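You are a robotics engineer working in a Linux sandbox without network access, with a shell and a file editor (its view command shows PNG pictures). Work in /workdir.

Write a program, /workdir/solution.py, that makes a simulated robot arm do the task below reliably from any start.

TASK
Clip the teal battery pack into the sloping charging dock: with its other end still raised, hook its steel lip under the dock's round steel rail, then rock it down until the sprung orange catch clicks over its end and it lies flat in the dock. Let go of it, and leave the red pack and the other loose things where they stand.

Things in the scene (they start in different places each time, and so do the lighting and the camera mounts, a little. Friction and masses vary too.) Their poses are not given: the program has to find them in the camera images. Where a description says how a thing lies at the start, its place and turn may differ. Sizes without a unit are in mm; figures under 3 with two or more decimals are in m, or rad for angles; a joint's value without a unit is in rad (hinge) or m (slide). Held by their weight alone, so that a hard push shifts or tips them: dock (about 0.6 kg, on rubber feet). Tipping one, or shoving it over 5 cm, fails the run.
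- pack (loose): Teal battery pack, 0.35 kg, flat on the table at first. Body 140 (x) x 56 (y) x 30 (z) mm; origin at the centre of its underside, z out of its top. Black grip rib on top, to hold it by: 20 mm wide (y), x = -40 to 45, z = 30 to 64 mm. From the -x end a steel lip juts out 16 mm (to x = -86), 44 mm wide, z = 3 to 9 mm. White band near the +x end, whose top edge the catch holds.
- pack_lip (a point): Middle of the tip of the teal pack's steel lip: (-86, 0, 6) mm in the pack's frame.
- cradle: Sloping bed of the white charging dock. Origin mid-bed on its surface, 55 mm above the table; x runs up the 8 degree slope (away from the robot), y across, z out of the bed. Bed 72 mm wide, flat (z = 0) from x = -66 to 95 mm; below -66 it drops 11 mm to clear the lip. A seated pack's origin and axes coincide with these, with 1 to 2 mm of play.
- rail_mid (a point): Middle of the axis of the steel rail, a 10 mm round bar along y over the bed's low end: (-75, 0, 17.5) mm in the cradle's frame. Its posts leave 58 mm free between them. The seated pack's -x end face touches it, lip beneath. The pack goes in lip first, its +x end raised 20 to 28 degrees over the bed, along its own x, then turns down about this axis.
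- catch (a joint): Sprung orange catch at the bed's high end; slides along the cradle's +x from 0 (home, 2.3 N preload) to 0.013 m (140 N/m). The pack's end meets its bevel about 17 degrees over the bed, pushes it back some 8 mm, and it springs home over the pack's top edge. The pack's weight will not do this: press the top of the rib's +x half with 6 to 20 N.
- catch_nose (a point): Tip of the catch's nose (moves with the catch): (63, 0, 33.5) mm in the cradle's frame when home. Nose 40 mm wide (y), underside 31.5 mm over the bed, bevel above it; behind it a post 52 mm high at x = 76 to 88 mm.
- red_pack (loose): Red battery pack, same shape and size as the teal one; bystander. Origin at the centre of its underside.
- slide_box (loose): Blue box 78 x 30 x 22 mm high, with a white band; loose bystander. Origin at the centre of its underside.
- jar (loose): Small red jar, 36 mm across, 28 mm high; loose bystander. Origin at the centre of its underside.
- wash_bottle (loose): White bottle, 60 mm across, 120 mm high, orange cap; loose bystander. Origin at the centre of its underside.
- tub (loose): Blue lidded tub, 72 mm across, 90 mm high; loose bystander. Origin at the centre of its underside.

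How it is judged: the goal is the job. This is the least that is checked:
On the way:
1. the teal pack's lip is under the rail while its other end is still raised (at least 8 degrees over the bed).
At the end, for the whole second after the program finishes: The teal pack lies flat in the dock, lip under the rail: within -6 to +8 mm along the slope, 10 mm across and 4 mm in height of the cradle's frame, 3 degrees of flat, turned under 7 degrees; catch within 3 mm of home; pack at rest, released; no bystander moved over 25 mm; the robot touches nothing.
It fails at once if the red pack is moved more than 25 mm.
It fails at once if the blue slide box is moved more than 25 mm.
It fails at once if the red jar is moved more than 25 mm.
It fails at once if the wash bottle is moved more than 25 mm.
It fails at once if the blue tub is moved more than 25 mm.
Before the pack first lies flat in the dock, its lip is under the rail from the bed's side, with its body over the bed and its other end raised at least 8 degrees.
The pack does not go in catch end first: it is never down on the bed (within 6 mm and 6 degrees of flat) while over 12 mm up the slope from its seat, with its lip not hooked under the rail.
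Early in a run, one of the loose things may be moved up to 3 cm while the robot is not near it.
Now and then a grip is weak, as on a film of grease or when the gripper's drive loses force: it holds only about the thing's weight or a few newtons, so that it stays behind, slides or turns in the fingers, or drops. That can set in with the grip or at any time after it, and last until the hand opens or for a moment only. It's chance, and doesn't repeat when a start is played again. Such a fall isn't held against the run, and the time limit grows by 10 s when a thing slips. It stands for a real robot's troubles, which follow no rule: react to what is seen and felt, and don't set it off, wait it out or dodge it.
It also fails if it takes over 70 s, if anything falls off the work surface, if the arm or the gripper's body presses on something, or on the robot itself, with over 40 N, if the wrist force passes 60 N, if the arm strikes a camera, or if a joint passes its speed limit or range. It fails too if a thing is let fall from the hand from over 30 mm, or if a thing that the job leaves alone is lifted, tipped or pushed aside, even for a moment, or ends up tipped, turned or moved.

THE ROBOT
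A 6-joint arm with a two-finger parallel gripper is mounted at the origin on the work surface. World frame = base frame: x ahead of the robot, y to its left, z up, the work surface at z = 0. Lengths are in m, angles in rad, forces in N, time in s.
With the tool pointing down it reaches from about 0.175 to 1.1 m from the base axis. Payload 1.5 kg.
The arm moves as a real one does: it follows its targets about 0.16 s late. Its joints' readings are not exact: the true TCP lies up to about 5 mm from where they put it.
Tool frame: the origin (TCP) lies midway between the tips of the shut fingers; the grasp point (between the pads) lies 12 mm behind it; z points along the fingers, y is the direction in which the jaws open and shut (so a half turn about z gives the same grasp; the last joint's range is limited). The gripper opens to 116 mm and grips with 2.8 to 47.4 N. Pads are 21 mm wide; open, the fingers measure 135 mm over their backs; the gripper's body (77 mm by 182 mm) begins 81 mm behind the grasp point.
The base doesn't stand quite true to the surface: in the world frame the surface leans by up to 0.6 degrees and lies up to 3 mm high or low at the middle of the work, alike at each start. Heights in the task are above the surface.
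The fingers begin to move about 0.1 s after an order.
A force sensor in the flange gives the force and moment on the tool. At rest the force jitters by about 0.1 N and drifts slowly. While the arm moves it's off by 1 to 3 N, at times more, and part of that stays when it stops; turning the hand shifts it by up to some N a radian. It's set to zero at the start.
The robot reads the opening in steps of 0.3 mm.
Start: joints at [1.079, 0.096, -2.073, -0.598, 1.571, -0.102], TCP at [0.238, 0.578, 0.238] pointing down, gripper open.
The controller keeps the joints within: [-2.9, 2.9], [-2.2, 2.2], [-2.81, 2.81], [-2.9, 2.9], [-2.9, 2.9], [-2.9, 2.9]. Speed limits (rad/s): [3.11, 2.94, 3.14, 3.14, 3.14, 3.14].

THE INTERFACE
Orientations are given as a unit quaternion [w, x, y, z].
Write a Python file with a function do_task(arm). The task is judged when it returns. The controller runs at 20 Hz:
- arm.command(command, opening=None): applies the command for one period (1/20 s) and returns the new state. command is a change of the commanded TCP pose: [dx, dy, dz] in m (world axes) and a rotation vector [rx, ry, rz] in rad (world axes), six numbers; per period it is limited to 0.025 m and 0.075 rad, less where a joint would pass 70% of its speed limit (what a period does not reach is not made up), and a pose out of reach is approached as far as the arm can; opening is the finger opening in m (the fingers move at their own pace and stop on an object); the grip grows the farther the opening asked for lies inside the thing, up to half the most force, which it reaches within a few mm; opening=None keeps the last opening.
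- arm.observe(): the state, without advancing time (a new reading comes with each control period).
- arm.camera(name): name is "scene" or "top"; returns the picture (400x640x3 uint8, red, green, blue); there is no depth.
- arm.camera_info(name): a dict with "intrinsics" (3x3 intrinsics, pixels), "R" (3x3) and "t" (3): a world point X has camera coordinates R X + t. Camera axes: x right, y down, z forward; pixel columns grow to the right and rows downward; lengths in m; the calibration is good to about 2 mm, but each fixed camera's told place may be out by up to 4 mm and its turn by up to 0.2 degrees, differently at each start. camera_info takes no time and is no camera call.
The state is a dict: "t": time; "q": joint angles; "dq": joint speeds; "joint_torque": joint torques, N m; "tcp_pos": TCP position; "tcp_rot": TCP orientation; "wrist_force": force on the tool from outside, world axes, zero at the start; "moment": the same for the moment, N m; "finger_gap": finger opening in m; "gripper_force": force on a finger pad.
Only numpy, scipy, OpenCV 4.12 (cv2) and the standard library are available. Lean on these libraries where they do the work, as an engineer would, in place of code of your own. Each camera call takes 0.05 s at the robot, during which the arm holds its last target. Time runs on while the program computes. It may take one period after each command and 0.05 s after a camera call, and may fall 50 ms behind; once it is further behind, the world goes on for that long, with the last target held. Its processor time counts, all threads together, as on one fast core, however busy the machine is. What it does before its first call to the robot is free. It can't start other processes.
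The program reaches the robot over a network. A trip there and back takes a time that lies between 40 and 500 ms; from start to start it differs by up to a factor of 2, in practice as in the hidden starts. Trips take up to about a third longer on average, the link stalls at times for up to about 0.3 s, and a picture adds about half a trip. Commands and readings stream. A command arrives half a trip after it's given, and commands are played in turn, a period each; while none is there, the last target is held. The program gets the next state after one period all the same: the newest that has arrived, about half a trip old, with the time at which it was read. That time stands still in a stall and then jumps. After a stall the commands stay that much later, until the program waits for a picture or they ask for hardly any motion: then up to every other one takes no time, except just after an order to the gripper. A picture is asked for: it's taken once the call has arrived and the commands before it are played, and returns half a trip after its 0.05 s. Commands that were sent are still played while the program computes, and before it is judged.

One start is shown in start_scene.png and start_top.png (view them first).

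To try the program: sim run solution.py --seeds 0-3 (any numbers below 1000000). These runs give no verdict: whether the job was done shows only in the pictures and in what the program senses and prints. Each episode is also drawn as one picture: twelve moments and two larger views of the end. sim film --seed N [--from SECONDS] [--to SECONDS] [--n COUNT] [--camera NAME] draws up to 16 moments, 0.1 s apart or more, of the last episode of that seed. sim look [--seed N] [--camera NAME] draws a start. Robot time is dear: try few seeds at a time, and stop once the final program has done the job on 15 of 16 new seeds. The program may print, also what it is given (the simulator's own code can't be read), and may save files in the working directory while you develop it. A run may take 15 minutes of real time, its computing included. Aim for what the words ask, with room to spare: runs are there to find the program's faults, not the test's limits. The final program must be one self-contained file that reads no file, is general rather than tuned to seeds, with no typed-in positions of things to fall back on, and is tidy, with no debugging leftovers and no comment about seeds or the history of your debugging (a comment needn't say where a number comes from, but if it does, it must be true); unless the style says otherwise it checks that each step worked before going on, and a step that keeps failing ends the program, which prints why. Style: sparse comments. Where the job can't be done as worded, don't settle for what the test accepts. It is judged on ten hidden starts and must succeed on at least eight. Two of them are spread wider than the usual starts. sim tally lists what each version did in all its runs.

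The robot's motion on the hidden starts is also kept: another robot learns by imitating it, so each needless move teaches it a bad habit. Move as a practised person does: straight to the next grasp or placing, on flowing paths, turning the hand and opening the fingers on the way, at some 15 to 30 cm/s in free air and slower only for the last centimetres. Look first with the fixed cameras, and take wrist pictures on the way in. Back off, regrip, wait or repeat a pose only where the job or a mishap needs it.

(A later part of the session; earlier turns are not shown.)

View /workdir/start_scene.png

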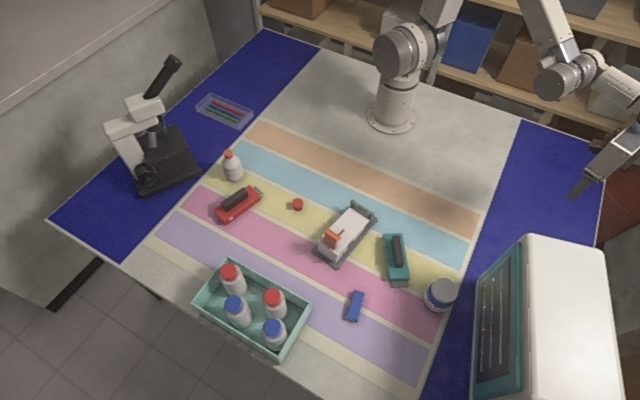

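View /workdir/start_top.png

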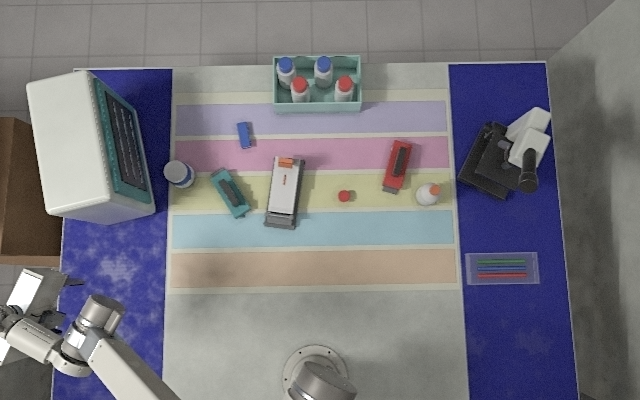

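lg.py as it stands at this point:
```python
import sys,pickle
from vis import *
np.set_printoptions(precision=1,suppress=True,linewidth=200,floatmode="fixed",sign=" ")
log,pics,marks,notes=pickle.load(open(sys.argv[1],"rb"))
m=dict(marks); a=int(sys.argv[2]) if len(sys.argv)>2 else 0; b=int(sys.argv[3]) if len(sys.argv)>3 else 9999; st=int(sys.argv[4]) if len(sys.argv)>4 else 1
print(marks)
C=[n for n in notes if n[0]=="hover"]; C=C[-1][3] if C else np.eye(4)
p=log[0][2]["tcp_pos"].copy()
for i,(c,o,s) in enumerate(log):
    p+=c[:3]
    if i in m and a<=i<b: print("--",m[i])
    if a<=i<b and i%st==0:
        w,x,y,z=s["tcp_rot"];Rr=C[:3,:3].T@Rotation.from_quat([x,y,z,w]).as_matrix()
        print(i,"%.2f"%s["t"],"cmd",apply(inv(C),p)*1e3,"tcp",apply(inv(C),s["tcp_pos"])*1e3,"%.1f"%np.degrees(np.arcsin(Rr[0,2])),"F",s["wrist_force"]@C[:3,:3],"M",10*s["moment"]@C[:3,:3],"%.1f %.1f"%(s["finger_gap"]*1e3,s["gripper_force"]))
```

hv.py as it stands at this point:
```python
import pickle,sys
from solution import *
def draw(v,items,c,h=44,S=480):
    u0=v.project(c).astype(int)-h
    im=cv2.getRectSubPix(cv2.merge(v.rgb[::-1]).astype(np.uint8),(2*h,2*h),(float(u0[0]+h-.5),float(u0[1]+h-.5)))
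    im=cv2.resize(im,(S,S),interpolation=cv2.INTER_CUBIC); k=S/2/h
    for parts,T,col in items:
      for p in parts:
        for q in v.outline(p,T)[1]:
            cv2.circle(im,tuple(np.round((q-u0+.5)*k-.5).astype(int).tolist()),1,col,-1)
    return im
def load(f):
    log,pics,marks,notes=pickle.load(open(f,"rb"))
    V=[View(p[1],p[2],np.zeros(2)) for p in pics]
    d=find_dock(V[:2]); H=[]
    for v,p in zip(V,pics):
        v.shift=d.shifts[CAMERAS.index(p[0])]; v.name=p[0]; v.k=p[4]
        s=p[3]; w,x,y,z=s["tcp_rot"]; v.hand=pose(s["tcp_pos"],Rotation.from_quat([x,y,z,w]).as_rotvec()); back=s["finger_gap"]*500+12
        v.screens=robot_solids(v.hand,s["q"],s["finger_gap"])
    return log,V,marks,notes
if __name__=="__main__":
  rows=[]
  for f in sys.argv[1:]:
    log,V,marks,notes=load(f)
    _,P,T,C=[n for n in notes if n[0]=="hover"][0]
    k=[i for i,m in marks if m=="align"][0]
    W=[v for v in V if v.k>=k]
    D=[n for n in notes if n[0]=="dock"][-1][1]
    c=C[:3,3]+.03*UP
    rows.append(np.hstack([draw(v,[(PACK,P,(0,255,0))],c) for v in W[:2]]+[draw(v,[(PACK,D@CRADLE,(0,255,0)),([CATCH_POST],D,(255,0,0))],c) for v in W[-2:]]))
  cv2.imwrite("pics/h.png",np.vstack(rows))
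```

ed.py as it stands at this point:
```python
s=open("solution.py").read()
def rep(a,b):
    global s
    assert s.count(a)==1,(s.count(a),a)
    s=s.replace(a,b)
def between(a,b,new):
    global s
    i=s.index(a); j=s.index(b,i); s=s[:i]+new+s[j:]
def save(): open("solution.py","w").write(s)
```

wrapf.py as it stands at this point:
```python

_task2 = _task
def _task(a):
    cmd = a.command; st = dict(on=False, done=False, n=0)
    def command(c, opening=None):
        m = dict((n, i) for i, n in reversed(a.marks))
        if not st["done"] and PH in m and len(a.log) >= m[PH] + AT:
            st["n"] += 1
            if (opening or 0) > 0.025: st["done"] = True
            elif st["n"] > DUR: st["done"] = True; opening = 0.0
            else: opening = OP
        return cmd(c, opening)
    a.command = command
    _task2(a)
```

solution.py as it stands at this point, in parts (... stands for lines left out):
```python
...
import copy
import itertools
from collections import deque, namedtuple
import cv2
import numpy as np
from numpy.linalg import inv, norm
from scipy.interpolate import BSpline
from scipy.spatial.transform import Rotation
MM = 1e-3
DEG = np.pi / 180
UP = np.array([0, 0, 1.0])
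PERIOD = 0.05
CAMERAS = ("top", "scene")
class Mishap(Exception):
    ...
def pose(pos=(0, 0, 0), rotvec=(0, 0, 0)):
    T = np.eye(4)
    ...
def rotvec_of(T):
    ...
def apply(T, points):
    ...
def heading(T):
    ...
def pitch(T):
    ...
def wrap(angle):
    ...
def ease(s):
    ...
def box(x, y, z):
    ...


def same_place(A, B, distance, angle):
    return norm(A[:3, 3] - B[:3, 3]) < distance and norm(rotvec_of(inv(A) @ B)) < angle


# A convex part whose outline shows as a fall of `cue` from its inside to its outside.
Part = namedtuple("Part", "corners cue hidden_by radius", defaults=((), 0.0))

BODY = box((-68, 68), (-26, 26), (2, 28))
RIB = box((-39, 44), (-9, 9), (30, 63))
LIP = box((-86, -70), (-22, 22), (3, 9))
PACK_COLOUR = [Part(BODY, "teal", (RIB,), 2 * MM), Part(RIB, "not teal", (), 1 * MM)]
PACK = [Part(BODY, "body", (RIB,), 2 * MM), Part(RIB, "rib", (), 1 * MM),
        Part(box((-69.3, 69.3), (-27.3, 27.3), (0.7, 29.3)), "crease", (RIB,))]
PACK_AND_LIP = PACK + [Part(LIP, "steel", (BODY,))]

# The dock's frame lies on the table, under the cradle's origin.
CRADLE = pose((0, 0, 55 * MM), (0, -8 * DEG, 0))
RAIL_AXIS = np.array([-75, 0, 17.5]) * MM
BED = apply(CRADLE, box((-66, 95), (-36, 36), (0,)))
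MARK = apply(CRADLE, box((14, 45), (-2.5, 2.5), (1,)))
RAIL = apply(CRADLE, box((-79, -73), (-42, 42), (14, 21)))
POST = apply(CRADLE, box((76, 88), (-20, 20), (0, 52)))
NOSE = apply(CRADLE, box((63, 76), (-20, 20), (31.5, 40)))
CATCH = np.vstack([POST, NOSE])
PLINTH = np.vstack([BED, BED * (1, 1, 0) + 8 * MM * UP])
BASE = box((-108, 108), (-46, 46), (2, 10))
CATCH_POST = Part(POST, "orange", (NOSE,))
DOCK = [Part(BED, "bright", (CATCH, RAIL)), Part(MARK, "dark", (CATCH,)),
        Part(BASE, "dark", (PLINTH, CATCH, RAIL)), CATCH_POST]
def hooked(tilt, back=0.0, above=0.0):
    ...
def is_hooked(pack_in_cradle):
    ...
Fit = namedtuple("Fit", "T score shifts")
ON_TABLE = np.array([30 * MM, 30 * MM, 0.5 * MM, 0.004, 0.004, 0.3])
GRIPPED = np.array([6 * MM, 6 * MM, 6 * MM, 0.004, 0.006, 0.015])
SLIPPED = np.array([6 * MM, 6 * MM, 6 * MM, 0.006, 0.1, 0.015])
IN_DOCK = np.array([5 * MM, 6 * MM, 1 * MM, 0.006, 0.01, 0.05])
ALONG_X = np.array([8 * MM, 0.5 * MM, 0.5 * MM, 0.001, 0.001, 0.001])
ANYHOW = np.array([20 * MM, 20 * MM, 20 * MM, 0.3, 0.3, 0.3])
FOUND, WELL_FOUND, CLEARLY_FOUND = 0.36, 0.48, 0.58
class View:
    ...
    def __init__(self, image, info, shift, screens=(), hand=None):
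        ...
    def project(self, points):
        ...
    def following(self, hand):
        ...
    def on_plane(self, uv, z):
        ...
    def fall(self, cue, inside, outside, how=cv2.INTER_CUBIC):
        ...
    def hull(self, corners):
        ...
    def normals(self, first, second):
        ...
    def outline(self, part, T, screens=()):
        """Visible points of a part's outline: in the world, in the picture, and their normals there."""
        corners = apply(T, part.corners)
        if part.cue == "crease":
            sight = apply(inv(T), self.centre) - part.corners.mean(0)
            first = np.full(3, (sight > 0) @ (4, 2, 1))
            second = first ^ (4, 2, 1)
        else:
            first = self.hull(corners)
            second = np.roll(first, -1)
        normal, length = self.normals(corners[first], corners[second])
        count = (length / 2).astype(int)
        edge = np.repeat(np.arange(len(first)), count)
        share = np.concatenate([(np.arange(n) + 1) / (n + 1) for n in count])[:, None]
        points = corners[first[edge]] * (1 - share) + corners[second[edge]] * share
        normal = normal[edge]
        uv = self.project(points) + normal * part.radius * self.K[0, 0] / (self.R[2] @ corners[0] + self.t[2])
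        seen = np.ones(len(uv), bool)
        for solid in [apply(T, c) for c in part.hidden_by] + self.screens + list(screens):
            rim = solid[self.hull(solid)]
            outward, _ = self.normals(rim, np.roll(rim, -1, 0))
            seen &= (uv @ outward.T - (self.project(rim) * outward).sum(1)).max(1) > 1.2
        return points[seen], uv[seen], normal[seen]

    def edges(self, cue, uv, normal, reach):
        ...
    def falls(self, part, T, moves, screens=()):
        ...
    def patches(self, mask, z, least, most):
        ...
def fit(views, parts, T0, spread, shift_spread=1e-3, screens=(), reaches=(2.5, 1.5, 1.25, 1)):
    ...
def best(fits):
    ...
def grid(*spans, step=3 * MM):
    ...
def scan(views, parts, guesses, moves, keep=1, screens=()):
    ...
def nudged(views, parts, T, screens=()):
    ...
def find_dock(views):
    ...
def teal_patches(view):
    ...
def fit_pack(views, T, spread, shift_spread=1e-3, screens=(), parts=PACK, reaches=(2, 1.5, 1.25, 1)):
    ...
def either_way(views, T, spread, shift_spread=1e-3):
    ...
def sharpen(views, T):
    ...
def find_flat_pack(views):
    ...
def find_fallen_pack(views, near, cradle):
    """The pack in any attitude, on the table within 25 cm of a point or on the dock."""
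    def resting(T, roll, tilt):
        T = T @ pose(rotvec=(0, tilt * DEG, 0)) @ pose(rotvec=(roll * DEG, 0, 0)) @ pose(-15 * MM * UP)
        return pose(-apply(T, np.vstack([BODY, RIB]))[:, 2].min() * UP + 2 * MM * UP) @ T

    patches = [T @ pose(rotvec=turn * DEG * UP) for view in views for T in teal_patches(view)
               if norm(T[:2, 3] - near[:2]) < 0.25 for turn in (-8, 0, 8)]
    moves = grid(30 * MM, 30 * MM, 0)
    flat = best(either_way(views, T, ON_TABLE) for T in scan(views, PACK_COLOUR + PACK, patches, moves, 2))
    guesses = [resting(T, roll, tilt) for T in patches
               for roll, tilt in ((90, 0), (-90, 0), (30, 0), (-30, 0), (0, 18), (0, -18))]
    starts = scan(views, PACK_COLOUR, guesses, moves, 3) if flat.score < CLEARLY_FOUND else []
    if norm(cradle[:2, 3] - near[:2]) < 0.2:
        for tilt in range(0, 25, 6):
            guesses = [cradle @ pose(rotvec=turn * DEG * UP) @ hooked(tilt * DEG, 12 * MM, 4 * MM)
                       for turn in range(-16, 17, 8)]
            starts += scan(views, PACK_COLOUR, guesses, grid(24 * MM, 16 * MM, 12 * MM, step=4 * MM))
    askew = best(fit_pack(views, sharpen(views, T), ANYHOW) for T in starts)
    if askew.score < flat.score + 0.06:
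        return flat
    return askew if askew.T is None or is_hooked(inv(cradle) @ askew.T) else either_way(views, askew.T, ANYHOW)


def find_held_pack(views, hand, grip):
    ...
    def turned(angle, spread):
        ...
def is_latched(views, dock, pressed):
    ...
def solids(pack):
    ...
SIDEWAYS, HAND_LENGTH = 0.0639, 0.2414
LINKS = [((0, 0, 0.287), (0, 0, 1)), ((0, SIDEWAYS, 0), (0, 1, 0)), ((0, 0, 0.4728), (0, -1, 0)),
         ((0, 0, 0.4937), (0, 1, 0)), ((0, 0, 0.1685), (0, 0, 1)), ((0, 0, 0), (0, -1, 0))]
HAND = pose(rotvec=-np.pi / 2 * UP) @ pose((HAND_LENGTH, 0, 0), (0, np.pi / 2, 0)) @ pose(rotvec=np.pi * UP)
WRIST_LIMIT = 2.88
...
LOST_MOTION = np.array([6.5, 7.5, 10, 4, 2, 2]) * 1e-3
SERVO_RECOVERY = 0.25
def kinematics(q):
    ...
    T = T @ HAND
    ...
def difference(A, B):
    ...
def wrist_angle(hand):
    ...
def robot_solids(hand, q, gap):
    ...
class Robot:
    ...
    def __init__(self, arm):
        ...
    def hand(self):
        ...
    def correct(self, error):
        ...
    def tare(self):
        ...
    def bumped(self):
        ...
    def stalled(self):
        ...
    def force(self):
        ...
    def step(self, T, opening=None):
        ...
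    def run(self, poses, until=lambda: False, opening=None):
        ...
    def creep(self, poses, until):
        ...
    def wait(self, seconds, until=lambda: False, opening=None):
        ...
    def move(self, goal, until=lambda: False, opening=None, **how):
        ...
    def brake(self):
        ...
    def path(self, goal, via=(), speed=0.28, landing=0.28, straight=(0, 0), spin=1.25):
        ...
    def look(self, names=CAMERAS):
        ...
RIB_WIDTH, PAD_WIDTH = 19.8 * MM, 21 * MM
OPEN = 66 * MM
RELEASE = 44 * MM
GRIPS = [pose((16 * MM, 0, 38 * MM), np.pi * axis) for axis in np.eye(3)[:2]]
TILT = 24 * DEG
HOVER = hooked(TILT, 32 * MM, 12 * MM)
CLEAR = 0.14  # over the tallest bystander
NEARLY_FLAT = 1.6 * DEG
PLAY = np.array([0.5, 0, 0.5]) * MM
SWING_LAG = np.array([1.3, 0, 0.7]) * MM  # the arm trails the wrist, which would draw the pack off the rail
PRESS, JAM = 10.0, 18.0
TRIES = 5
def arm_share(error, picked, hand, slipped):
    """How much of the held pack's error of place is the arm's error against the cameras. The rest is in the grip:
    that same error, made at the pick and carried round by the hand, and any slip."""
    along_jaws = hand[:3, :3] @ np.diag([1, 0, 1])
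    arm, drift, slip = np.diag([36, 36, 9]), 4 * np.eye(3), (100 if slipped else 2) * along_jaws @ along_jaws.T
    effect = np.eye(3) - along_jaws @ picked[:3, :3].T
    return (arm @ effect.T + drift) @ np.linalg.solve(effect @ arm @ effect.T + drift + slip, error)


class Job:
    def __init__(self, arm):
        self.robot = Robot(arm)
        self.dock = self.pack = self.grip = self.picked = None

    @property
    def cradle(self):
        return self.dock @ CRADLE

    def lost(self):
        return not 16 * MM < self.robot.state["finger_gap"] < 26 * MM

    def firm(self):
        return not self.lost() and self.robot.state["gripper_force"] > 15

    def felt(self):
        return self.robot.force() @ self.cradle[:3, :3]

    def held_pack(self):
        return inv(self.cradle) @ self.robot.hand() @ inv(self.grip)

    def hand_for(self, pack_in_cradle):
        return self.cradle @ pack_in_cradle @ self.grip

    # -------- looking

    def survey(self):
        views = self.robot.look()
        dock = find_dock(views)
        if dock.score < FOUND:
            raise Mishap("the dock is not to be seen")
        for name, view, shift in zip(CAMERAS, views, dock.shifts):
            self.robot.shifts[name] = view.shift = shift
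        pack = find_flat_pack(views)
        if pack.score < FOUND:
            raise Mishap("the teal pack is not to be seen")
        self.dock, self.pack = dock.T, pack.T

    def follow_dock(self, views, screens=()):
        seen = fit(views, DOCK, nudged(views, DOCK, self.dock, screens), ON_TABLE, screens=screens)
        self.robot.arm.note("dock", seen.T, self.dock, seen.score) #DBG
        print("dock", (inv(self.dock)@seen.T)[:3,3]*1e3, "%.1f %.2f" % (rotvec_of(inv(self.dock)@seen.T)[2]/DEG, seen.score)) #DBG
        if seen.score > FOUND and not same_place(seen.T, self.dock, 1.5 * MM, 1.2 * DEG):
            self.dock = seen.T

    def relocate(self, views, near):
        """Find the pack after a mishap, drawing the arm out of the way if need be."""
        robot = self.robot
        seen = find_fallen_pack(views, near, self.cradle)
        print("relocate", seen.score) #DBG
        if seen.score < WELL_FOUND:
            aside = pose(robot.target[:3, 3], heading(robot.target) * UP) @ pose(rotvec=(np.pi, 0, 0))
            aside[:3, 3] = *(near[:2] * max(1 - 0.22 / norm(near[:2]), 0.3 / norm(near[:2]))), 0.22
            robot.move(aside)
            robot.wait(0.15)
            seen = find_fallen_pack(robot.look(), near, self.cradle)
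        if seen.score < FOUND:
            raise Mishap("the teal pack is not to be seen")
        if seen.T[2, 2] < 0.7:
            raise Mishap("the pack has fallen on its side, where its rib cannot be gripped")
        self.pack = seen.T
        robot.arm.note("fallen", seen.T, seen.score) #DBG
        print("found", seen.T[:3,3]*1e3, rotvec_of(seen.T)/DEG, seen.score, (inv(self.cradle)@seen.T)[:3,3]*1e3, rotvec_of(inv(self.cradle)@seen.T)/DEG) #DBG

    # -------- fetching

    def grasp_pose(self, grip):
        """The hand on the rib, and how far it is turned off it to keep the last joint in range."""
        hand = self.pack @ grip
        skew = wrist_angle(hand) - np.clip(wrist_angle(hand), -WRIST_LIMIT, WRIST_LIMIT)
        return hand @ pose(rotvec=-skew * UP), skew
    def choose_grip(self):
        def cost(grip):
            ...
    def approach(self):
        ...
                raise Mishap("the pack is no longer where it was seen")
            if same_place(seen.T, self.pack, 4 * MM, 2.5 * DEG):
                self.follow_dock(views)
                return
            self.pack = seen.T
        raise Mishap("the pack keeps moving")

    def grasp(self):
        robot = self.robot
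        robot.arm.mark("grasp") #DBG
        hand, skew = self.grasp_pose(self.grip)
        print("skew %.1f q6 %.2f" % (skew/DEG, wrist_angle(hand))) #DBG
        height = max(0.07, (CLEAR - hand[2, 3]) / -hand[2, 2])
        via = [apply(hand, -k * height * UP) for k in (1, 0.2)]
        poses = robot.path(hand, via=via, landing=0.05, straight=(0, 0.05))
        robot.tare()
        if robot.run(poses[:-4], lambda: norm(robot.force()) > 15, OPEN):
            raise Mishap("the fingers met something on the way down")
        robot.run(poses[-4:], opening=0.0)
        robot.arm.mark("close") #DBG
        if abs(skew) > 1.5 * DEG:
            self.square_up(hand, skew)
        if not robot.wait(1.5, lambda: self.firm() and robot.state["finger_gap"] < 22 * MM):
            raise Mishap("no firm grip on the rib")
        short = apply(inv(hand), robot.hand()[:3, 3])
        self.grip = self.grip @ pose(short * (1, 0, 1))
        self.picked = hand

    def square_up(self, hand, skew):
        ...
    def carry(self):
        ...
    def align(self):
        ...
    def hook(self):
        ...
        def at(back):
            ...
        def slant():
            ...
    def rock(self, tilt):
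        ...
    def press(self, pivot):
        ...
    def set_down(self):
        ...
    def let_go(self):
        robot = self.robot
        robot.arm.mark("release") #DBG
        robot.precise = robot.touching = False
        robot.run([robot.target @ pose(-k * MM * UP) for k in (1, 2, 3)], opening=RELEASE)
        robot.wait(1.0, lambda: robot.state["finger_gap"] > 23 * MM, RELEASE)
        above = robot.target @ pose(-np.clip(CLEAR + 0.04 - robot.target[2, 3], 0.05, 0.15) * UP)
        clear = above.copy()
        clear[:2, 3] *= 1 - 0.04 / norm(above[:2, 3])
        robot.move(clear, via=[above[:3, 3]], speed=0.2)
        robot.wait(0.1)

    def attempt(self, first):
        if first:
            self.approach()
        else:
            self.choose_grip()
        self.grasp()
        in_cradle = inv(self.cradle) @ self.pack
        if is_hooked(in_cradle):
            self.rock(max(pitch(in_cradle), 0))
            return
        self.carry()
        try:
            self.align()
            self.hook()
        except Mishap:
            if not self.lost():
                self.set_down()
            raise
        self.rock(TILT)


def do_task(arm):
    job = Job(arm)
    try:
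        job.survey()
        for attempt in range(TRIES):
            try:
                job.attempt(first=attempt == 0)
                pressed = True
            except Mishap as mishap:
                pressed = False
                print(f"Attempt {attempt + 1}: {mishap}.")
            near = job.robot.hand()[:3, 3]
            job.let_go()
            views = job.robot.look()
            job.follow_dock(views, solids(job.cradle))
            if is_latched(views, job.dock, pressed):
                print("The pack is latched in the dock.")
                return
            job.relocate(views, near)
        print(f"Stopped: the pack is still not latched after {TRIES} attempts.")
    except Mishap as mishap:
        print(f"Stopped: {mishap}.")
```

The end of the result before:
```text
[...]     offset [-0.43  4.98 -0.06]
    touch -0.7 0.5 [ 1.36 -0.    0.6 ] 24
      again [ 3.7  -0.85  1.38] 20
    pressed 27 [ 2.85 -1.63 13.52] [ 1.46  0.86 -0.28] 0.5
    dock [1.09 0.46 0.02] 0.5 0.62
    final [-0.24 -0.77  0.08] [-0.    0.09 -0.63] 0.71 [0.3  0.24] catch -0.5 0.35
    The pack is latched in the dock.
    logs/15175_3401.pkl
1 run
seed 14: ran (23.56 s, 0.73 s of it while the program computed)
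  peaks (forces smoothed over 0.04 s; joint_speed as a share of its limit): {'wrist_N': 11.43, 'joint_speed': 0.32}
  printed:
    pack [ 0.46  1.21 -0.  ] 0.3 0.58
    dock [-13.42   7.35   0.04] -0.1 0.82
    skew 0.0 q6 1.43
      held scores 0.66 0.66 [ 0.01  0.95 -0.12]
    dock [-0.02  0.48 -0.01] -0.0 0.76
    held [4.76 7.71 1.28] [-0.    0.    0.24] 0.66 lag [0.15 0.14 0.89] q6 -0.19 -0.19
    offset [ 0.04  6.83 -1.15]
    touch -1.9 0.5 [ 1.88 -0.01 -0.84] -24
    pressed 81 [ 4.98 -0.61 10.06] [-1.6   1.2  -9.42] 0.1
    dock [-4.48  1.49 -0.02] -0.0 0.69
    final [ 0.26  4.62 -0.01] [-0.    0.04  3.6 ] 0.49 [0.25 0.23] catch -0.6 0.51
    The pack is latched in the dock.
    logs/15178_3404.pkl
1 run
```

```bash
cd /workdir && ls -t pics | head -5; python lg.py logs/15206_3409.pkl 105 200 3
```

```text
film_50_12.png
film_49_14.png
film_48_13.png
film_47_10.png
film_47_9.png
[(0, 'approach'), (69, 'grasp'), (91, 'close'), (102, 'carry'), (165, 'align'), (276, 'release'), (325, 'grasp'), (360, 'close'), (390, 'release'), (442, 'grasp'), (473, 'close'), (503, 'release'), (556, 'grasp'), (587, 'close'), (617, 'release'), (671, 'grasp'), (702, 'close'), (732, 'release')]
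105 7.30 cmd [ 594.4 -101.9   59.4] tcp [ 596.1 -101.9   40.4] 0.3 F [-1.9  0.7  7.3] M [-1.5  5.6  0.2] 20.1 23.5
108 7.47 cmd [ 594.0 -104.1   99.9] tcp [ 596.1 -101.9   40.4] 0.3 F [-1.7  0.2  7.4] M [-1.5  5.6  0.1] 20.1 23.5
111 7.62 cmd [ 593.0 -109.5  136.8] tcp [ 593.4 -101.2   42.4] -0.2 F [ 0.1  1.0 -3.8] M [-0.3  0.4  0.2] 20.1 23.5
114 7.77 cmd [ 591.9 -115.4  156.7] tcp [ 590.8 -100.4   68.8] -0.6 F [ 1.5  1.1 -3.5] M [-0.6  0.1  0.4] 20.1 23.5
117 7.89 cmd [ 590.6 -122.5  170.1] tcp [588.1 -99.9  99.8] -0.8 F [ 0.2  1.1 -3.4] M [-0.3  0.7  0.4] 20.1 23.5
120 8.07 cmd [ 588.9 -131.9  178.8] tcp [ 588.6 -104.7  137.0] -1.3 F [-0.0  1.8 -2.8] M [-0.5 -0.1  0.5] 20.1 23.5
123 8.21 cmd [ 586.8 -143.1  181.8] tcp [ 587.9 -110.7  154.2] -2.0 F [ 0.8  3.0 -3.2] M [-1.2  0.1  0.7] 20.1 23.5
126 8.37 cmd [ 584.8 -153.9  183.6] tcp [ 586.4 -118.9  166.6] -2.4 F [ 1.2  1.0 -3.3] M [-1.4  0.0  0.5] 20.1 23.5
129 8.53 cmd [ 582.9 -164.3  185.3] tcp [ 584.9 -129.7  173.5] -1.9 F [ 0.7  1.6 -2.9] M [-2.4 -0.0  0.7] 20.1 23.5
132 8.68 cmd [ 581.1 -174.5  187.0] tcp [ 583.6 -140.9  176.7] -0.7 F [ 0.1  1.3 -3.7] M [-2.7  0.2  0.5] 20.1 23.5
135 8.82 cmd [ 579.2 -184.7  188.6] tcp [ 583.9 -152.5  181.1] 1.3 F [ 1.7  1.1 -2.5] M [-3.3  0.3  0.5] 20.1 23.5
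138 8.93 cmd [ 577.3 -195.0  190.3] tcp [ 583.3 -159.8  182.8] 3.1 F [ 1.0  0.9 -2.9] M [-3.8  0.9  0.6] 20.1 23.5
141 9.12 cmd [ 575.3 -205.6  192.1] tcp [ 581.0 -173.5  185.0] 7.4 F [ 1.7  0.2 -0.3] M [-2.7  1.4  0.6] 20.1 0.0
144 9.24 cmd [ 573.3 -216.8  193.9] tcp [ 580.3 -181.9  187.2] 10.3 F [ 1.3  0.5  0.2] M [-2.4  1.9  0.6] 20.1 0.0
147 9.43 cmd [ 571.0 -229.0  195.9] tcp [ 578.0 -194.8  189.2] 15.1 F [ 0.1  0.1 -0.4] M [-2.0  2.4  0.5] 20.1 0.0
150 9.57 cmd [ 568.5 -242.8  198.2] tcp [ 576.3 -205.9  192.6] 19.2 F [ 1.9  0.1 -0.2] M [-1.9  3.0  0.6] 20.1 0.0
153 9.72 cmd [ 565.3 -260.3  199.3] tcp [ 574.9 -217.4  197.4] 23.3 F [ 1.6 -0.7  0.1] M [-1.5  3.3  0.3] 20.1 0.0
156 9.88 cmd [ 561.8 -279.3  185.4] tcp [ 572.5 -230.1  199.3] 26.6 F [ 0.7 -0.5  0.5] M [-0.8  3.8  0.5] 20.1 0.0
159 10.01 cmd [ 560.9 -283.9  166.9] tcp [ 570.0 -243.3  201.0] 29.1 F [ 0.8  0.2  0.9] M [-0.3  4.1  0.5] 20.1 0.0
162 10.15 cmd [ 560.9 -284.3  158.5] tcp [ 567.4 -260.5  199.0] 30.9 F [-0.1  0.6  1.5] M [-0.1  4.1  0.1] 20.1 0.0
-- align
165 10.32 cmd [ 560.9 -284.3  157.6] tcp [ 564.4 -274.9  180.2] 31.5 F [ 2.0 -0.8  0.7] M [ 0.1  4.9  0.5] 20.1 0.0
168 10.47 cmd [ 560.9 -284.3  157.6] tcp [ 563.1 -278.8  165.0] 31.4 F [ 1.1 -0.2  0.5] M [ 0.5  4.8  0.5] 20.1 0.0
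171 11.38 cmd [ 560.9 -284.3  157.6] tcp [ 561.0 -283.8  158.3] 31.5 F [ 0.4 -1.0  0.5] M [ 0.7  4.3  0.5] 20.1 0.0
174 11.53 cmd [ 560.9 -284.3  157.6] tcp [ 561.0 -283.8  158.3] 31.5 F [ 0.3 -0.8  0.6] M [ 0.7  4.4  0.5] 20.1 0.0
177 11.67 cmd [ 560.9 -284.3  156.6] tcp [ 561.0 -283.8  158.3] 31.5 F [ 0.5 -0.7  0.8] M [ 0.6  4.3  0.5] 20.1 0.0
180 11.84 cmd [ 560.9 -284.3  155.1] tcp [ 561.0 -283.8  158.3] 31.5 F [ 0.2 -1.1  0.6] M [ 0.6  4.4  0.5] 20.1 0.0
183 11.99 cmd [ 560.9 -284.3  153.6] tcp [ 561.0 -283.8  158.0] 31.5 F [ 0.9 -0.8  1.1] M [ 0.5  4.3  0.6] 20.1 0.0
186 12.12 cmd [ 560.9 -284.3  152.1] tcp [ 560.9 -283.8  156.8] 31.5 F [ 0.4 -0.5  0.4] M [ 0.7  4.2  0.6] 20.1 0.0
189 12.28 cmd [ 560.9 -284.3  150.6] tcp [ 560.9 -283.7  155.0] 31.5 F [ 0.7 -0.7  0.7] M [ 0.5  4.5  0.5] 20.1 0.0
192 12.42 cmd [ 560.9 -284.3  149.1] tcp [ 560.9 -283.7  153.7] 31.5 F [ 0.2 -0.3  0.5] M [ 0.4  4.3  0.1] 20.1 0.0
195 12.57 cmd [ 560.9 -284.3  147.6] tcp [ 560.8 -283.7  152.1] 31.5 F [ 0.1  0.0  0.7] M [ 0.4  4.3  0.2] 20.1 0.0
198 12.73 cmd [ 560.9 -284.3  146.1] tcp [ 560.8 -283.6  150.5] 31.4 F [ 0.2  0.1  0.6] M [ 0.3  4.2  0.1] 20.1 0.0
```

View /workdir/pics/film_50_12.png

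View /workdir/pics/film_49_14.png

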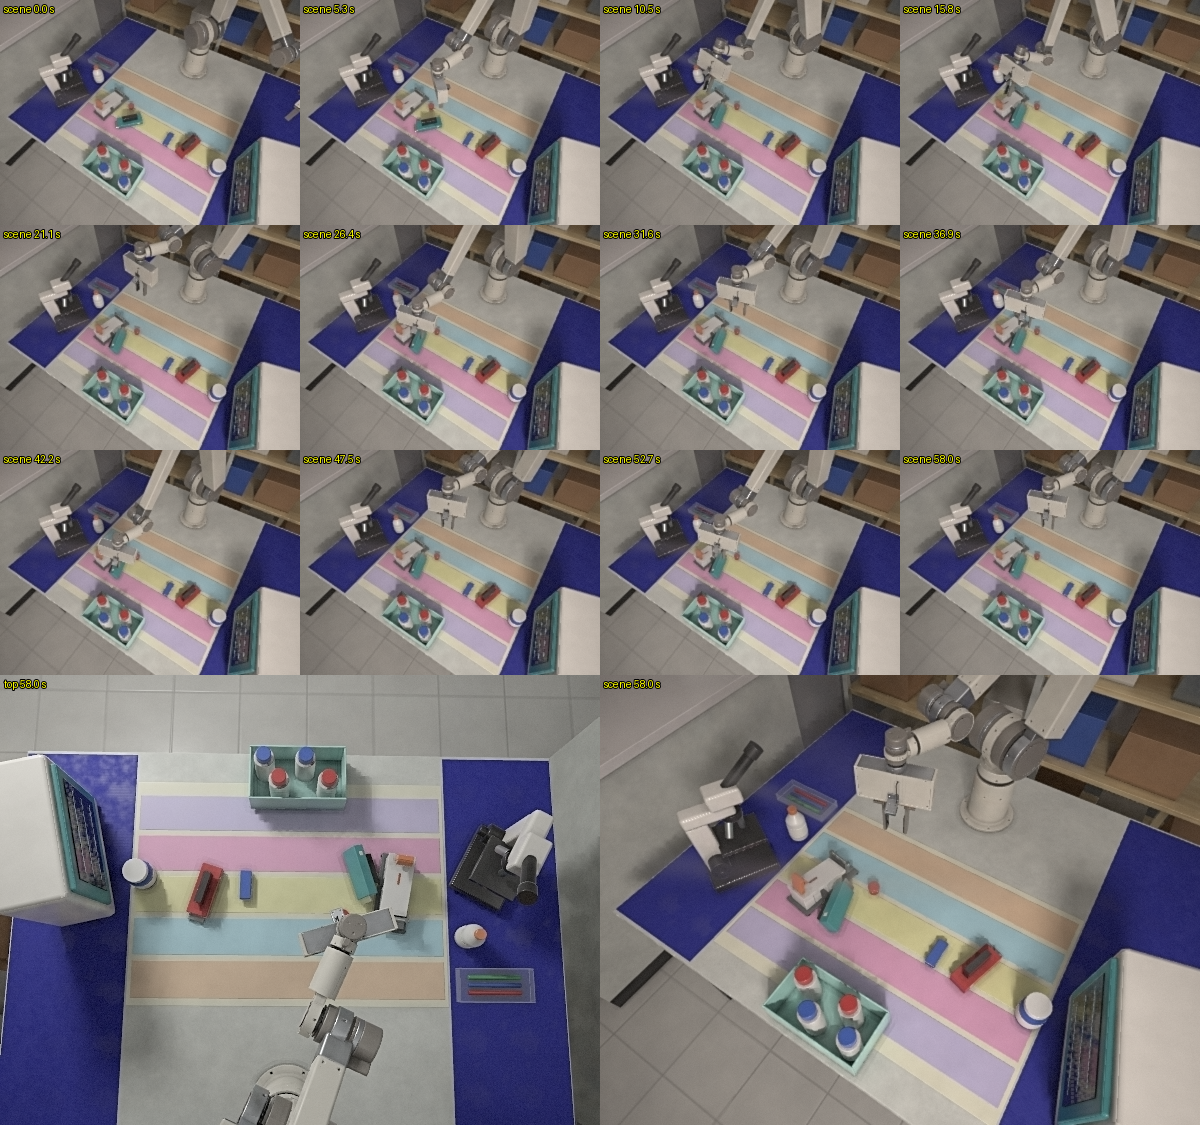

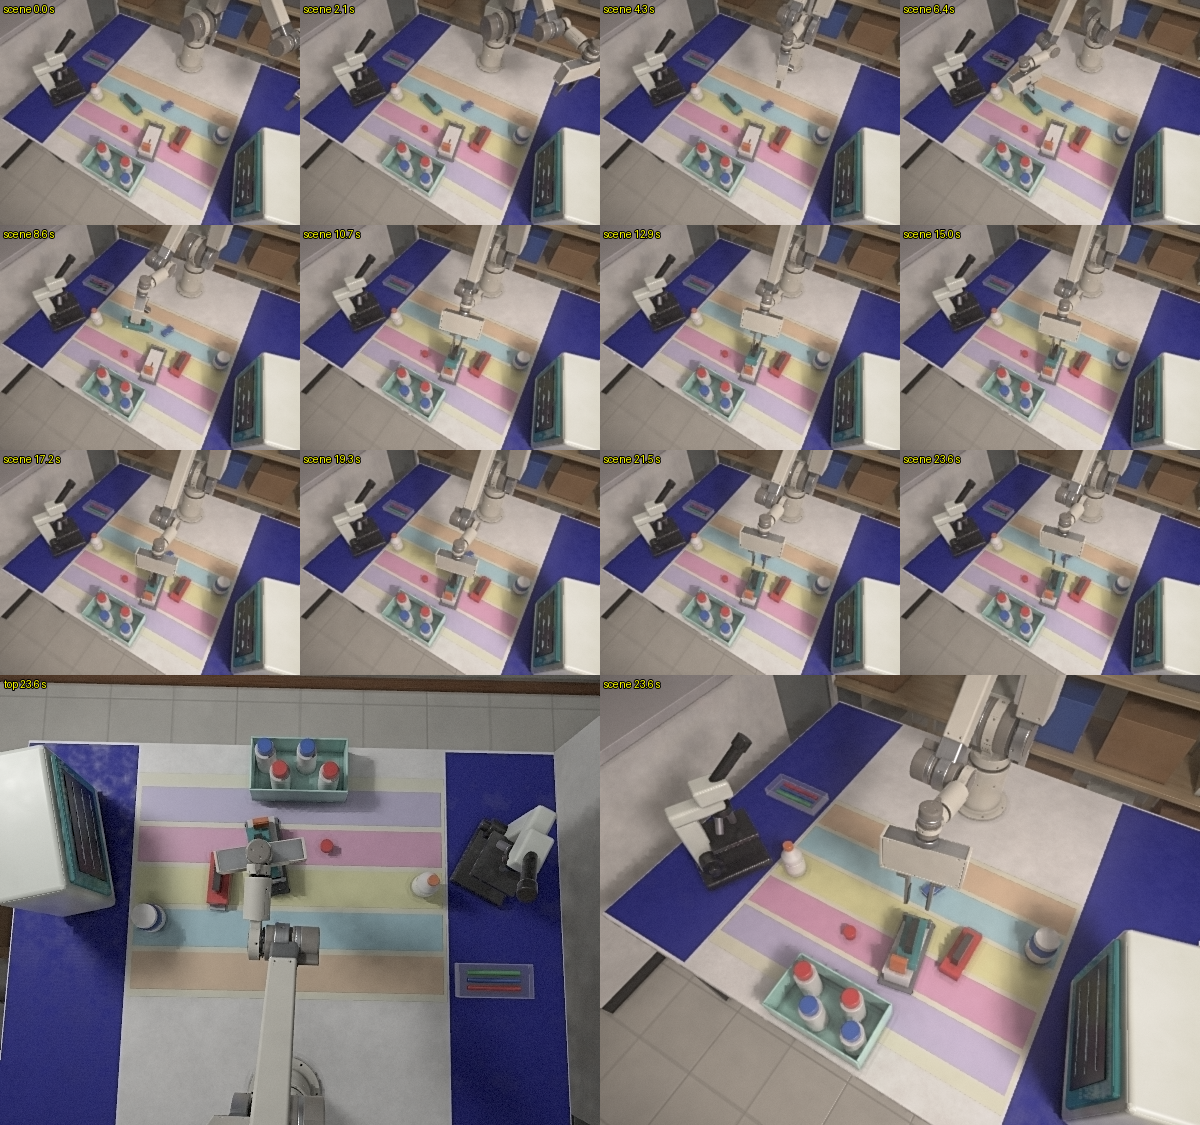

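```bash
cd /workdir && cat > sd.py <<'E'
import hv,sys,time
from solution import *
np.set_printoptions(precision=1,suppress=True,linewidth=200,floatmode="fixed",sign=" ")
log,V,marks,notes=hv.load(sys.argv[1]); C=[n for n in notes if n[0]=="dock"][-1][2]@CRADLE
print([(v.name,v.k) for v in V]); rows=[]
for i in map(int,sys.argv[2].split(",")):
    W=V[i:i+2]; t=time.process_time()
    f=find_fallen_pack(W,C[:3,3],C); print(f.score,f.T[:3,3]*1e3,f.T[:3,:3].ravel(),time.process_time()-t)
    print([(T[:2,3]*1e3,round(heading(T)/DEG)) for v in W for T in teal_patches(v)])
    rows.append(np.hstack([hv.draw(v,[(PACK_AND_LIP,f.T,(0,255,0))],f.T[:3,3]) for v in W]))
cv2.imwrite("pics/h.png",np.vstack(rows))
E
python sd.py logs/15206_3409.pkl 6,8
```

View /workdir/pics/h.png

```text
[('top', 0), ('scene', 0), ('scene', 69), ('scene', 69), ('top', 169), ('scene', 169), ('top', 302), ('scene', 302), ('top', 325), ('scene', 325), ('top', 421), ('scene', 421), ('top', 442), ('scene', 442), ('top', 535), ('scene', 535), ('top', 556), ('scene', 556), ('top', 650), ('scene', 650), ('top', 671), ('scene', 671), ('top', 764), ('scene', 764), ('top', 785), ('scene', 785)]
0.4239078147957879 [ 601.6 -189.7   22.2] [ 1.0 -0.3 -0.1  0.3  0.9  0.2  0.0 -0.2  1.0] 0.745412894
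[(array([ 864.6,   84.8]), 0), (array([ 691.2,  606.3]), 25), (array([ 602.2, -193.0]), 17), (array([ 321.9, -540.5]), 90), (array([ 332.0, -533.7]), 90), (array([ 594.9, -196.0]), 15), (array([ 541.7,  542.0]), 14)]
0.4206585152473102 [ 601.5 -188.9   22.6] [ 1.0 -0.3 -0.1  0.3  0.9  0.1  0.0 -0.1  1.0] 0.7405281710000002
[(array([879.3, -48.5]), 91), (array([ 864.5,   83.7]), 1), (array([ 691.1,  606.2]), 25), (array([ 602.0, -192.6]), 17), (array([ 321.9, -540.5]), 90), (array([ 332.0, -533.8]), 90), (array([ 595.3, -195.1]), 14), (array([ 542.1,  542.1]), 14)]
```

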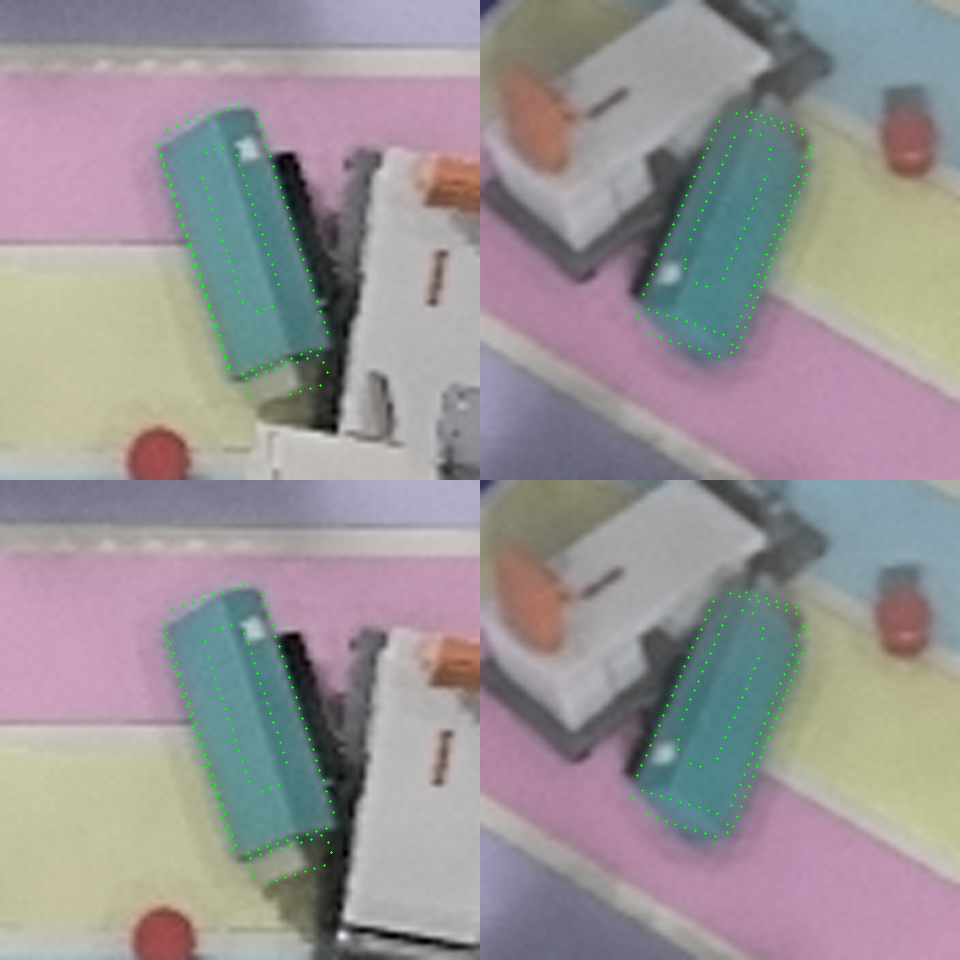

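```bash
cd /workdir && cat > e4.py <<'E'
from ed import *
rep('''"corners cue hidden_by radius", defaults=((), 0.0))''','''"corners cue hidden_by radius hidden_from_below", defaults=((), 0.0, ()))''')
rep('Part(RIB, "not teal", (), 1 * MM)','Part(RIB, "not teal", (), 1 * MM, (BODY,))')
rep('Part(RIB, "rib", (), 1 * MM)','Part(RIB, "rib", (), 1 * MM, (BODY,))')
rep('''        corners = apply(T, part.corners)
        if part.cue == "crease":
            sight = apply(inv(T), self.centre) - part.corners.mean(0)
            first = np.full(3, (sight > 0) @ (4, 2, 1))
''','''        corners, eye = apply(T, part.corners), apply(inv(T), self.centre)
        if part.cue == "crease":
            first = np.full(3, (eye > part.corners.mean(0)) @ (4, 2, 1))
''')
rep('''        for solid in [apply(T, c) for c in part.hidden_by] + self.screens''','''        own = part.hidden_by if eye[2] > 0 else part.hidden_from_below
        for solid in [apply(T, c) for c in own] + self.screens''')
rep('''    guesses = [resting(T, roll, tilt) for T in patches
               for roll, tilt in ((90, 0), (-90, 0), (30, 0), (-30, 0), (0, 18), (0, -18))]
    starts = scan(views, PACK_COLOUR, guesses, moves, 3) if flat.score < CLEARLY_FOUND else []
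''','''    starts = []
    if flat.score < CLEARLY_FOUND:
        for roll, tilt in ((90, 0), (118, 0), (30, 0), (0, 18)):
            guesses = [resting(T, sign * roll, sign * tilt) for T in patches for sign in (1, -1)]
            starts += scan(views, PACK_COLOUR, guesses, moves, 2)
''')
save()
E
python e4.py; python sd.py logs/15206_3409.pkl 6,8,12
```

View /workdir/pics/h.png

```text
[('top', 0), ('scene', 0), ('scene', 69), ('scene', 69), ('top', 169), ('scene', 169), ('top', 302), ('scene', 302), ('top', 325), ('scene', 325), ('top', 421), ('scene', 421), ('top', 442), ('scene', 442), ('top', 535), ('scene', 535), ('top', 556), ('scene', 556), ('top', 650), ('scene', 650), ('top', 671), ('scene', 671), ('top', 764), ('scene', 764), ('top', 785), ('scene', 785)]
0.6379204862414489 [ 595.8 -176.2   40.6] [ 1.0  0.1  0.3  0.3 -0.5 -0.8  0.0  0.9 -0.5] 0.972567277
[(array([ 864.6,   84.8]), 0), (array([ 691.2,  606.3]), 25), (array([ 602.2, -193.0]), 17), (array([ 321.9, -540.5]), 90), (array([ 332.0, -533.7]), 90), (array([ 594.9, -196.0]), 15), (array([ 541.7,  542.0]), 14)]
0.6418121247171878 [ 595.9 -175.9   41.0] [ 1.0  0.1  0.3  0.3 -0.5 -0.8  0.0  0.9 -0.5] 0.9545097229999997
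[(array([879.3, -48.5]), 91), (array([ 864.5,   83.7]), 1), (array([ 691.1,  606.2]), 25), (array([ 602.0, -192.6]), 17), (array([ 321.9, -540.5]), 90), (array([ 332.0, -533.8]), 90), (array([ 595.3, -195.1]), 14), (array([ 542.1,  542.1]), 14)]
0.6406308725271017 [ 595.6 -176.0   40.7] [ 1.0  0.1  0.3  0.3 -0.5 -0.8  0.0  0.9 -0.5] 0.9279920419999996
[(array([884.5, -48.2]), 89), (array([ 864.5,   83.7]), 1), (array([ 691.4,  605.8]), 25), (array([ 602.8, -192.8]), 17), (array([ 321.9, -540.5]), 90), (array([ 332.0, -533.8]), 90), (array([ 595.0, -195.2]), 14), (array([ 542.1,  541.8]), 14)]
```

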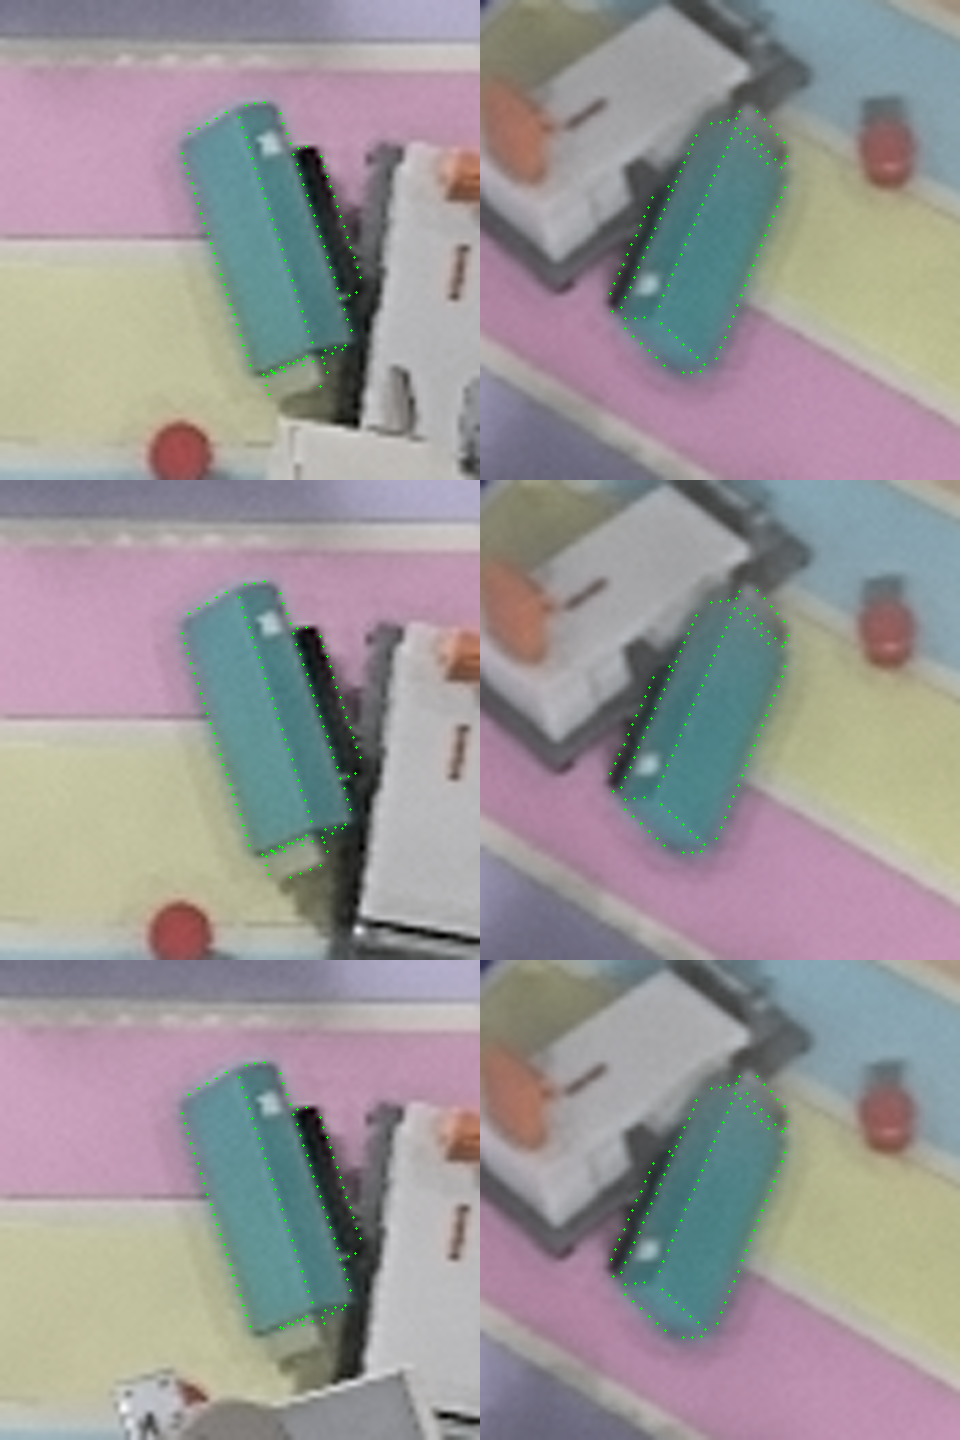

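```bash
cd /workdir && cat > e5.py <<'E'
from ed import *
rep('''        if seen.T[2, 2] < 0.7:
            raise Mishap("the pack has fallen on its side, where its rib cannot be gripped")
''','')
rep('''    # -------- fetching
''','''    def recover(self, views, near):
        self.relocate(views, near)
        for _ in range(2):
            if self.pack[2, 2] < 0.7:
                self.tip_upright()
                self.relocate(self.robot.look(), self.pack[:3, 3])
        if self.pack[2, 2] < 0.7:
            raise Mishap("the pack stays on its side")

    def tip_upright(self):
        """Push a pack that lies on its side over on to its underside, with a finger at either end of the rib."""
        robot = self.robot
        robot.arm.mark("tip") #DBG
        foot, edge = sorted(apply(self.pack, box((2.5,), (-28, 28), (30,))), key=lambda point: point[2])
        push = np.cross(UP, self.pack[:3, 0]) * np.sign(self.pack[2, 1])
        hands = [pose(np.r_[(edge - 19 * MM * push)[:2], 40 * MM], (heading(self.pack) + turn) * UP)
                 @ pose(rotvec=(np.pi, 0, 0)) for turn in (np.pi / 2, -np.pi / 2)]
        hand = min(hands, key=lambda T: abs(wrist_angle(T)))
        fingers = apply(inv(self.dock) @ hand, box((-11, 11), (-63, 63), (0,)))
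        if edge[2] > 70 * MM or (abs(fingers[:, :2]) < (0.105, 0.04)).all(1).any():
            raise Mishap("the pack lies on its side against the dock, with no room for the fingers")
        robot.tare()
        via = [hand[:3, 3] + height * UP for height in (0.11, 0.02)]
        if not robot.move(hand, lambda: norm(robot.force()) > 12, 104 * MM, via=via, landing=0.04, straight=(0, 0.06)):
            stroke = (foot - hand[:3, 3]) @ push + 26 * MM
            robot.move(pose(stroke * push) @ hand, lambda: norm(robot.force()) > 12, speed=0.06)
        self.withdraw()

    # -------- fetching
''')
rep('''        above = robot.target @ pose(-np.clip''','''        self.withdraw()

    def withdraw(self):
        robot = self.robot
        above = robot.target @ pose(-np.clip''')
rep("            job.relocate(views, near)","            job.recover(views, near)")
rep("def grasp(self):","def grasp(self, opening):")
rep("norm(robot.force()) > 15, OPEN)","norm(robot.force()) > 15, opening)")
rep("        self.grasp()","        self.grasp(OPEN if first else RELEASE)")
save()
s=open("wrapf.py").read()
s=s.replace('elif st["n"] > DUR:','elif st["n"] > DUR or (a.last["gripper_force"] == 0 and abs(a.last["wrist_force"][2]) < 1.5):')
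open("wrapf.py","w").write(s)
E
python e5.py; python - <<'E'
from solution import *
for r in (90,-90,118,-118):
    P=pose(rotvec=(0,0,.7))@pose(rotvec=(r*DEG,0,0)); print(np.cross(UP,P[:3,0])*np.sign(P[2,1])@P[:3,2])
E
cat > inj.sh <<'E'
(cat solution.py wrap.py wrapf.py; echo "PH,AT,DUR,OP='$2',$3,$4,$5") > f$1.py; sim run f$1.py --seeds $1 | grep -v drawn > o$1
E
sh inj.sh 12 carry 14 999 0.0201 & sh inj.sh 15 carry 24 999 0.0201 & sh inj.sh 11 carry 28 999 0.0200 & wait; cat o12 o15 o11
```

```text
-1.0
-1.0
-0.882947592858927
-0.882947592858927
seed 12: ran (26.55 s, 1.31 s of it while the program computed)
  peaks (forces smoothed over 0.04 s; joint_speed as a share of its limit): {'wrist_N': 16.78, 'joint_speed': 0.35}
  printed:
    pack [ -8.31 -20.11  -0.02] 0.7 0.79
    pack [-0.08 -0.   -0.  ] -0.1 0.80
    dock [ 0.12 -0.09 -0.01] -0.1 0.62
    skew 0.0 q6 0.48
    Attempt 1: the pack slipped out of the fingers.
    dock [-0.35  0.21 -0.02] 0.1 0.48
    final [ 4.88 -4.71 -0.04] [ 0.01 -0.03 -0.52] 0.00 [0.01 0.01] catch -0.8 0.29
    relocate 0.6688489563407698
    found [ 579.43 -131.24    0.06] [ -0.01  -0.01 111.14] 0.6688489563407698 [ -1.79 154.2  -54.99] [  8.5    4.76 120.28]
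    skew 0.0 q6 0.89
      held scores 0.75 0.76 [ 0.03 -1.13  0.03]
    dock [-0.02 -0.12 -0.02] -0.1 0.53
    held [ 0.87  5.34 -0.08] [ 0.01 -0.12 -0.45] 0.75 lag [-0.54  1.02  0.18] q6 2.70 2.70
    offset [3.03 4.99 1.2 ]
    touch -0.5 0.8 [1.17 0.33 0.94] 39
      again [6.47 1.42 1.35] 12
    pressed 12 [-4.48 -0.16 14.39] [2.24 0.49 0.61] 1.1
    dock [-0.13 -0.03 -0.02] -0.1 0.49
    final [ 2.13 -0.92 -0.01] [ 0.   -0.03  0.08] 0.57 [0.14 0.13] catch -0.8 0.35
    The pack is latched in the dock.
    logs/15351_6601.pkl
1 run
seed 15: ran (30.02 s, 1.33 s of it while the program computed)
  peaks (forces smoothed over 0.04 s; joint_speed as a share of its limit): {'wrist_N': 26.23, 'joint_speed': 0.28}
  printed:
    pack [22.71  2.7   0.01] -0.3 0.64
    pack [ 0.29 -0.13 -0.  ] -0.1 0.63
    dock [0.24 0.07 0.01] -0.1 0.75
    skew 0.0 q6 1.41
    Attempt 1: the pack slipped out of the fingers.
    dock [ 0.05  0.3  -0.03] -0.2 0.71
    final [ 1.67 -1.57  0.07] [ 0.    0.03 -0.47] 0.00 [0. 0.] catch -0.1 0.54
    relocate 0.6164658249562008
    found [461.26 -90.14  -0.09] [  0.02   0.   -73.19] 0.6164658249562008 [  57.41 -278.97  -63.45] [ -4.21   7.23 -59.92]
    skew 0.0 q6 0.92
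      held scores 0.74 0.76 [ 0.04  0.84 -0.08]
    dock [-0.07  0.09 -0.  ] -0.2 0.66
    held [3.04 3.33 1.6 ] [ 0.02 -0.03  0.07] 0.74 lag [0.23 0.44 0.98] q6 0.57 0.57
    offset [ 0.53  3.92 -0.15]
    touch 0.1 0.4 [-0.68 -1.38  0.11] 171
      again [ 3.39 -1.28  0.97] 16
    pressed 69 [ 1.33 -1.58 17.11] [3.29 0.65 0.54] 0.6
    dock [3.39 0.51 0.02] -0.6 0.63
    final [-0.98  0.75  0.32] [ 0.03 -0.04  0.52] 0.61 [0.41 0.33] catch -0.1 0.53
    The pack is latched in the dock.
    logs/15354_6595.pkl
1 run
seed 11: ran (23.62 s, 2.52 s of it while the program computed)
  peaks (forces smoothed over 0.04 s; joint_speed as a share of its limit): {'wrist_N': 10.52, 'joint_speed': 0.35}
  printed:
    pack [ -8.14 -19.81  -0.  ] 0.6 0.57
    pack [-0.35  0.12 -0.01] -0.3 0.56
    dock [-0.15 -0.18  0.02] 0.1 0.63
    skew 0.0 q6 -1.32
    Attempt 1: the pack slipped out of the fingers.
    dock [ 0.17 -0.19  0.03] 0.0 0.61
    final [-1.33 -3.26  0.15] [0.   0.02 1.12] 0.00 [0. 0.] catch 1.2 0.30
    relocate 0.5065112624074002
    found [555.02  96.08  29.01] [84.97  7.46 10.28] 0.5065112624074002 [ 151.04 -188.82  -47.33] [85.6  23.71 15.16]
    relocate 0.6623569487458436
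    found [550.19 102.66  22.69] [-85.33  -7.67   9.96] 0.6623569487458436 [ 144.02 -183.52  -52.74] [-82.45 -11.18  26.38]
    relocate 0.5341169741539571
    found [542.44  69.67  40.72] [   7.85 -122.84 -115.41] 0.5341169741539571 [ 146.54 -217.4   -34.87] [  13.15 -110.68 -106.19]
    Stopped: the pack stays on its side.
    logs/15354_6594.pkl
1 run
```

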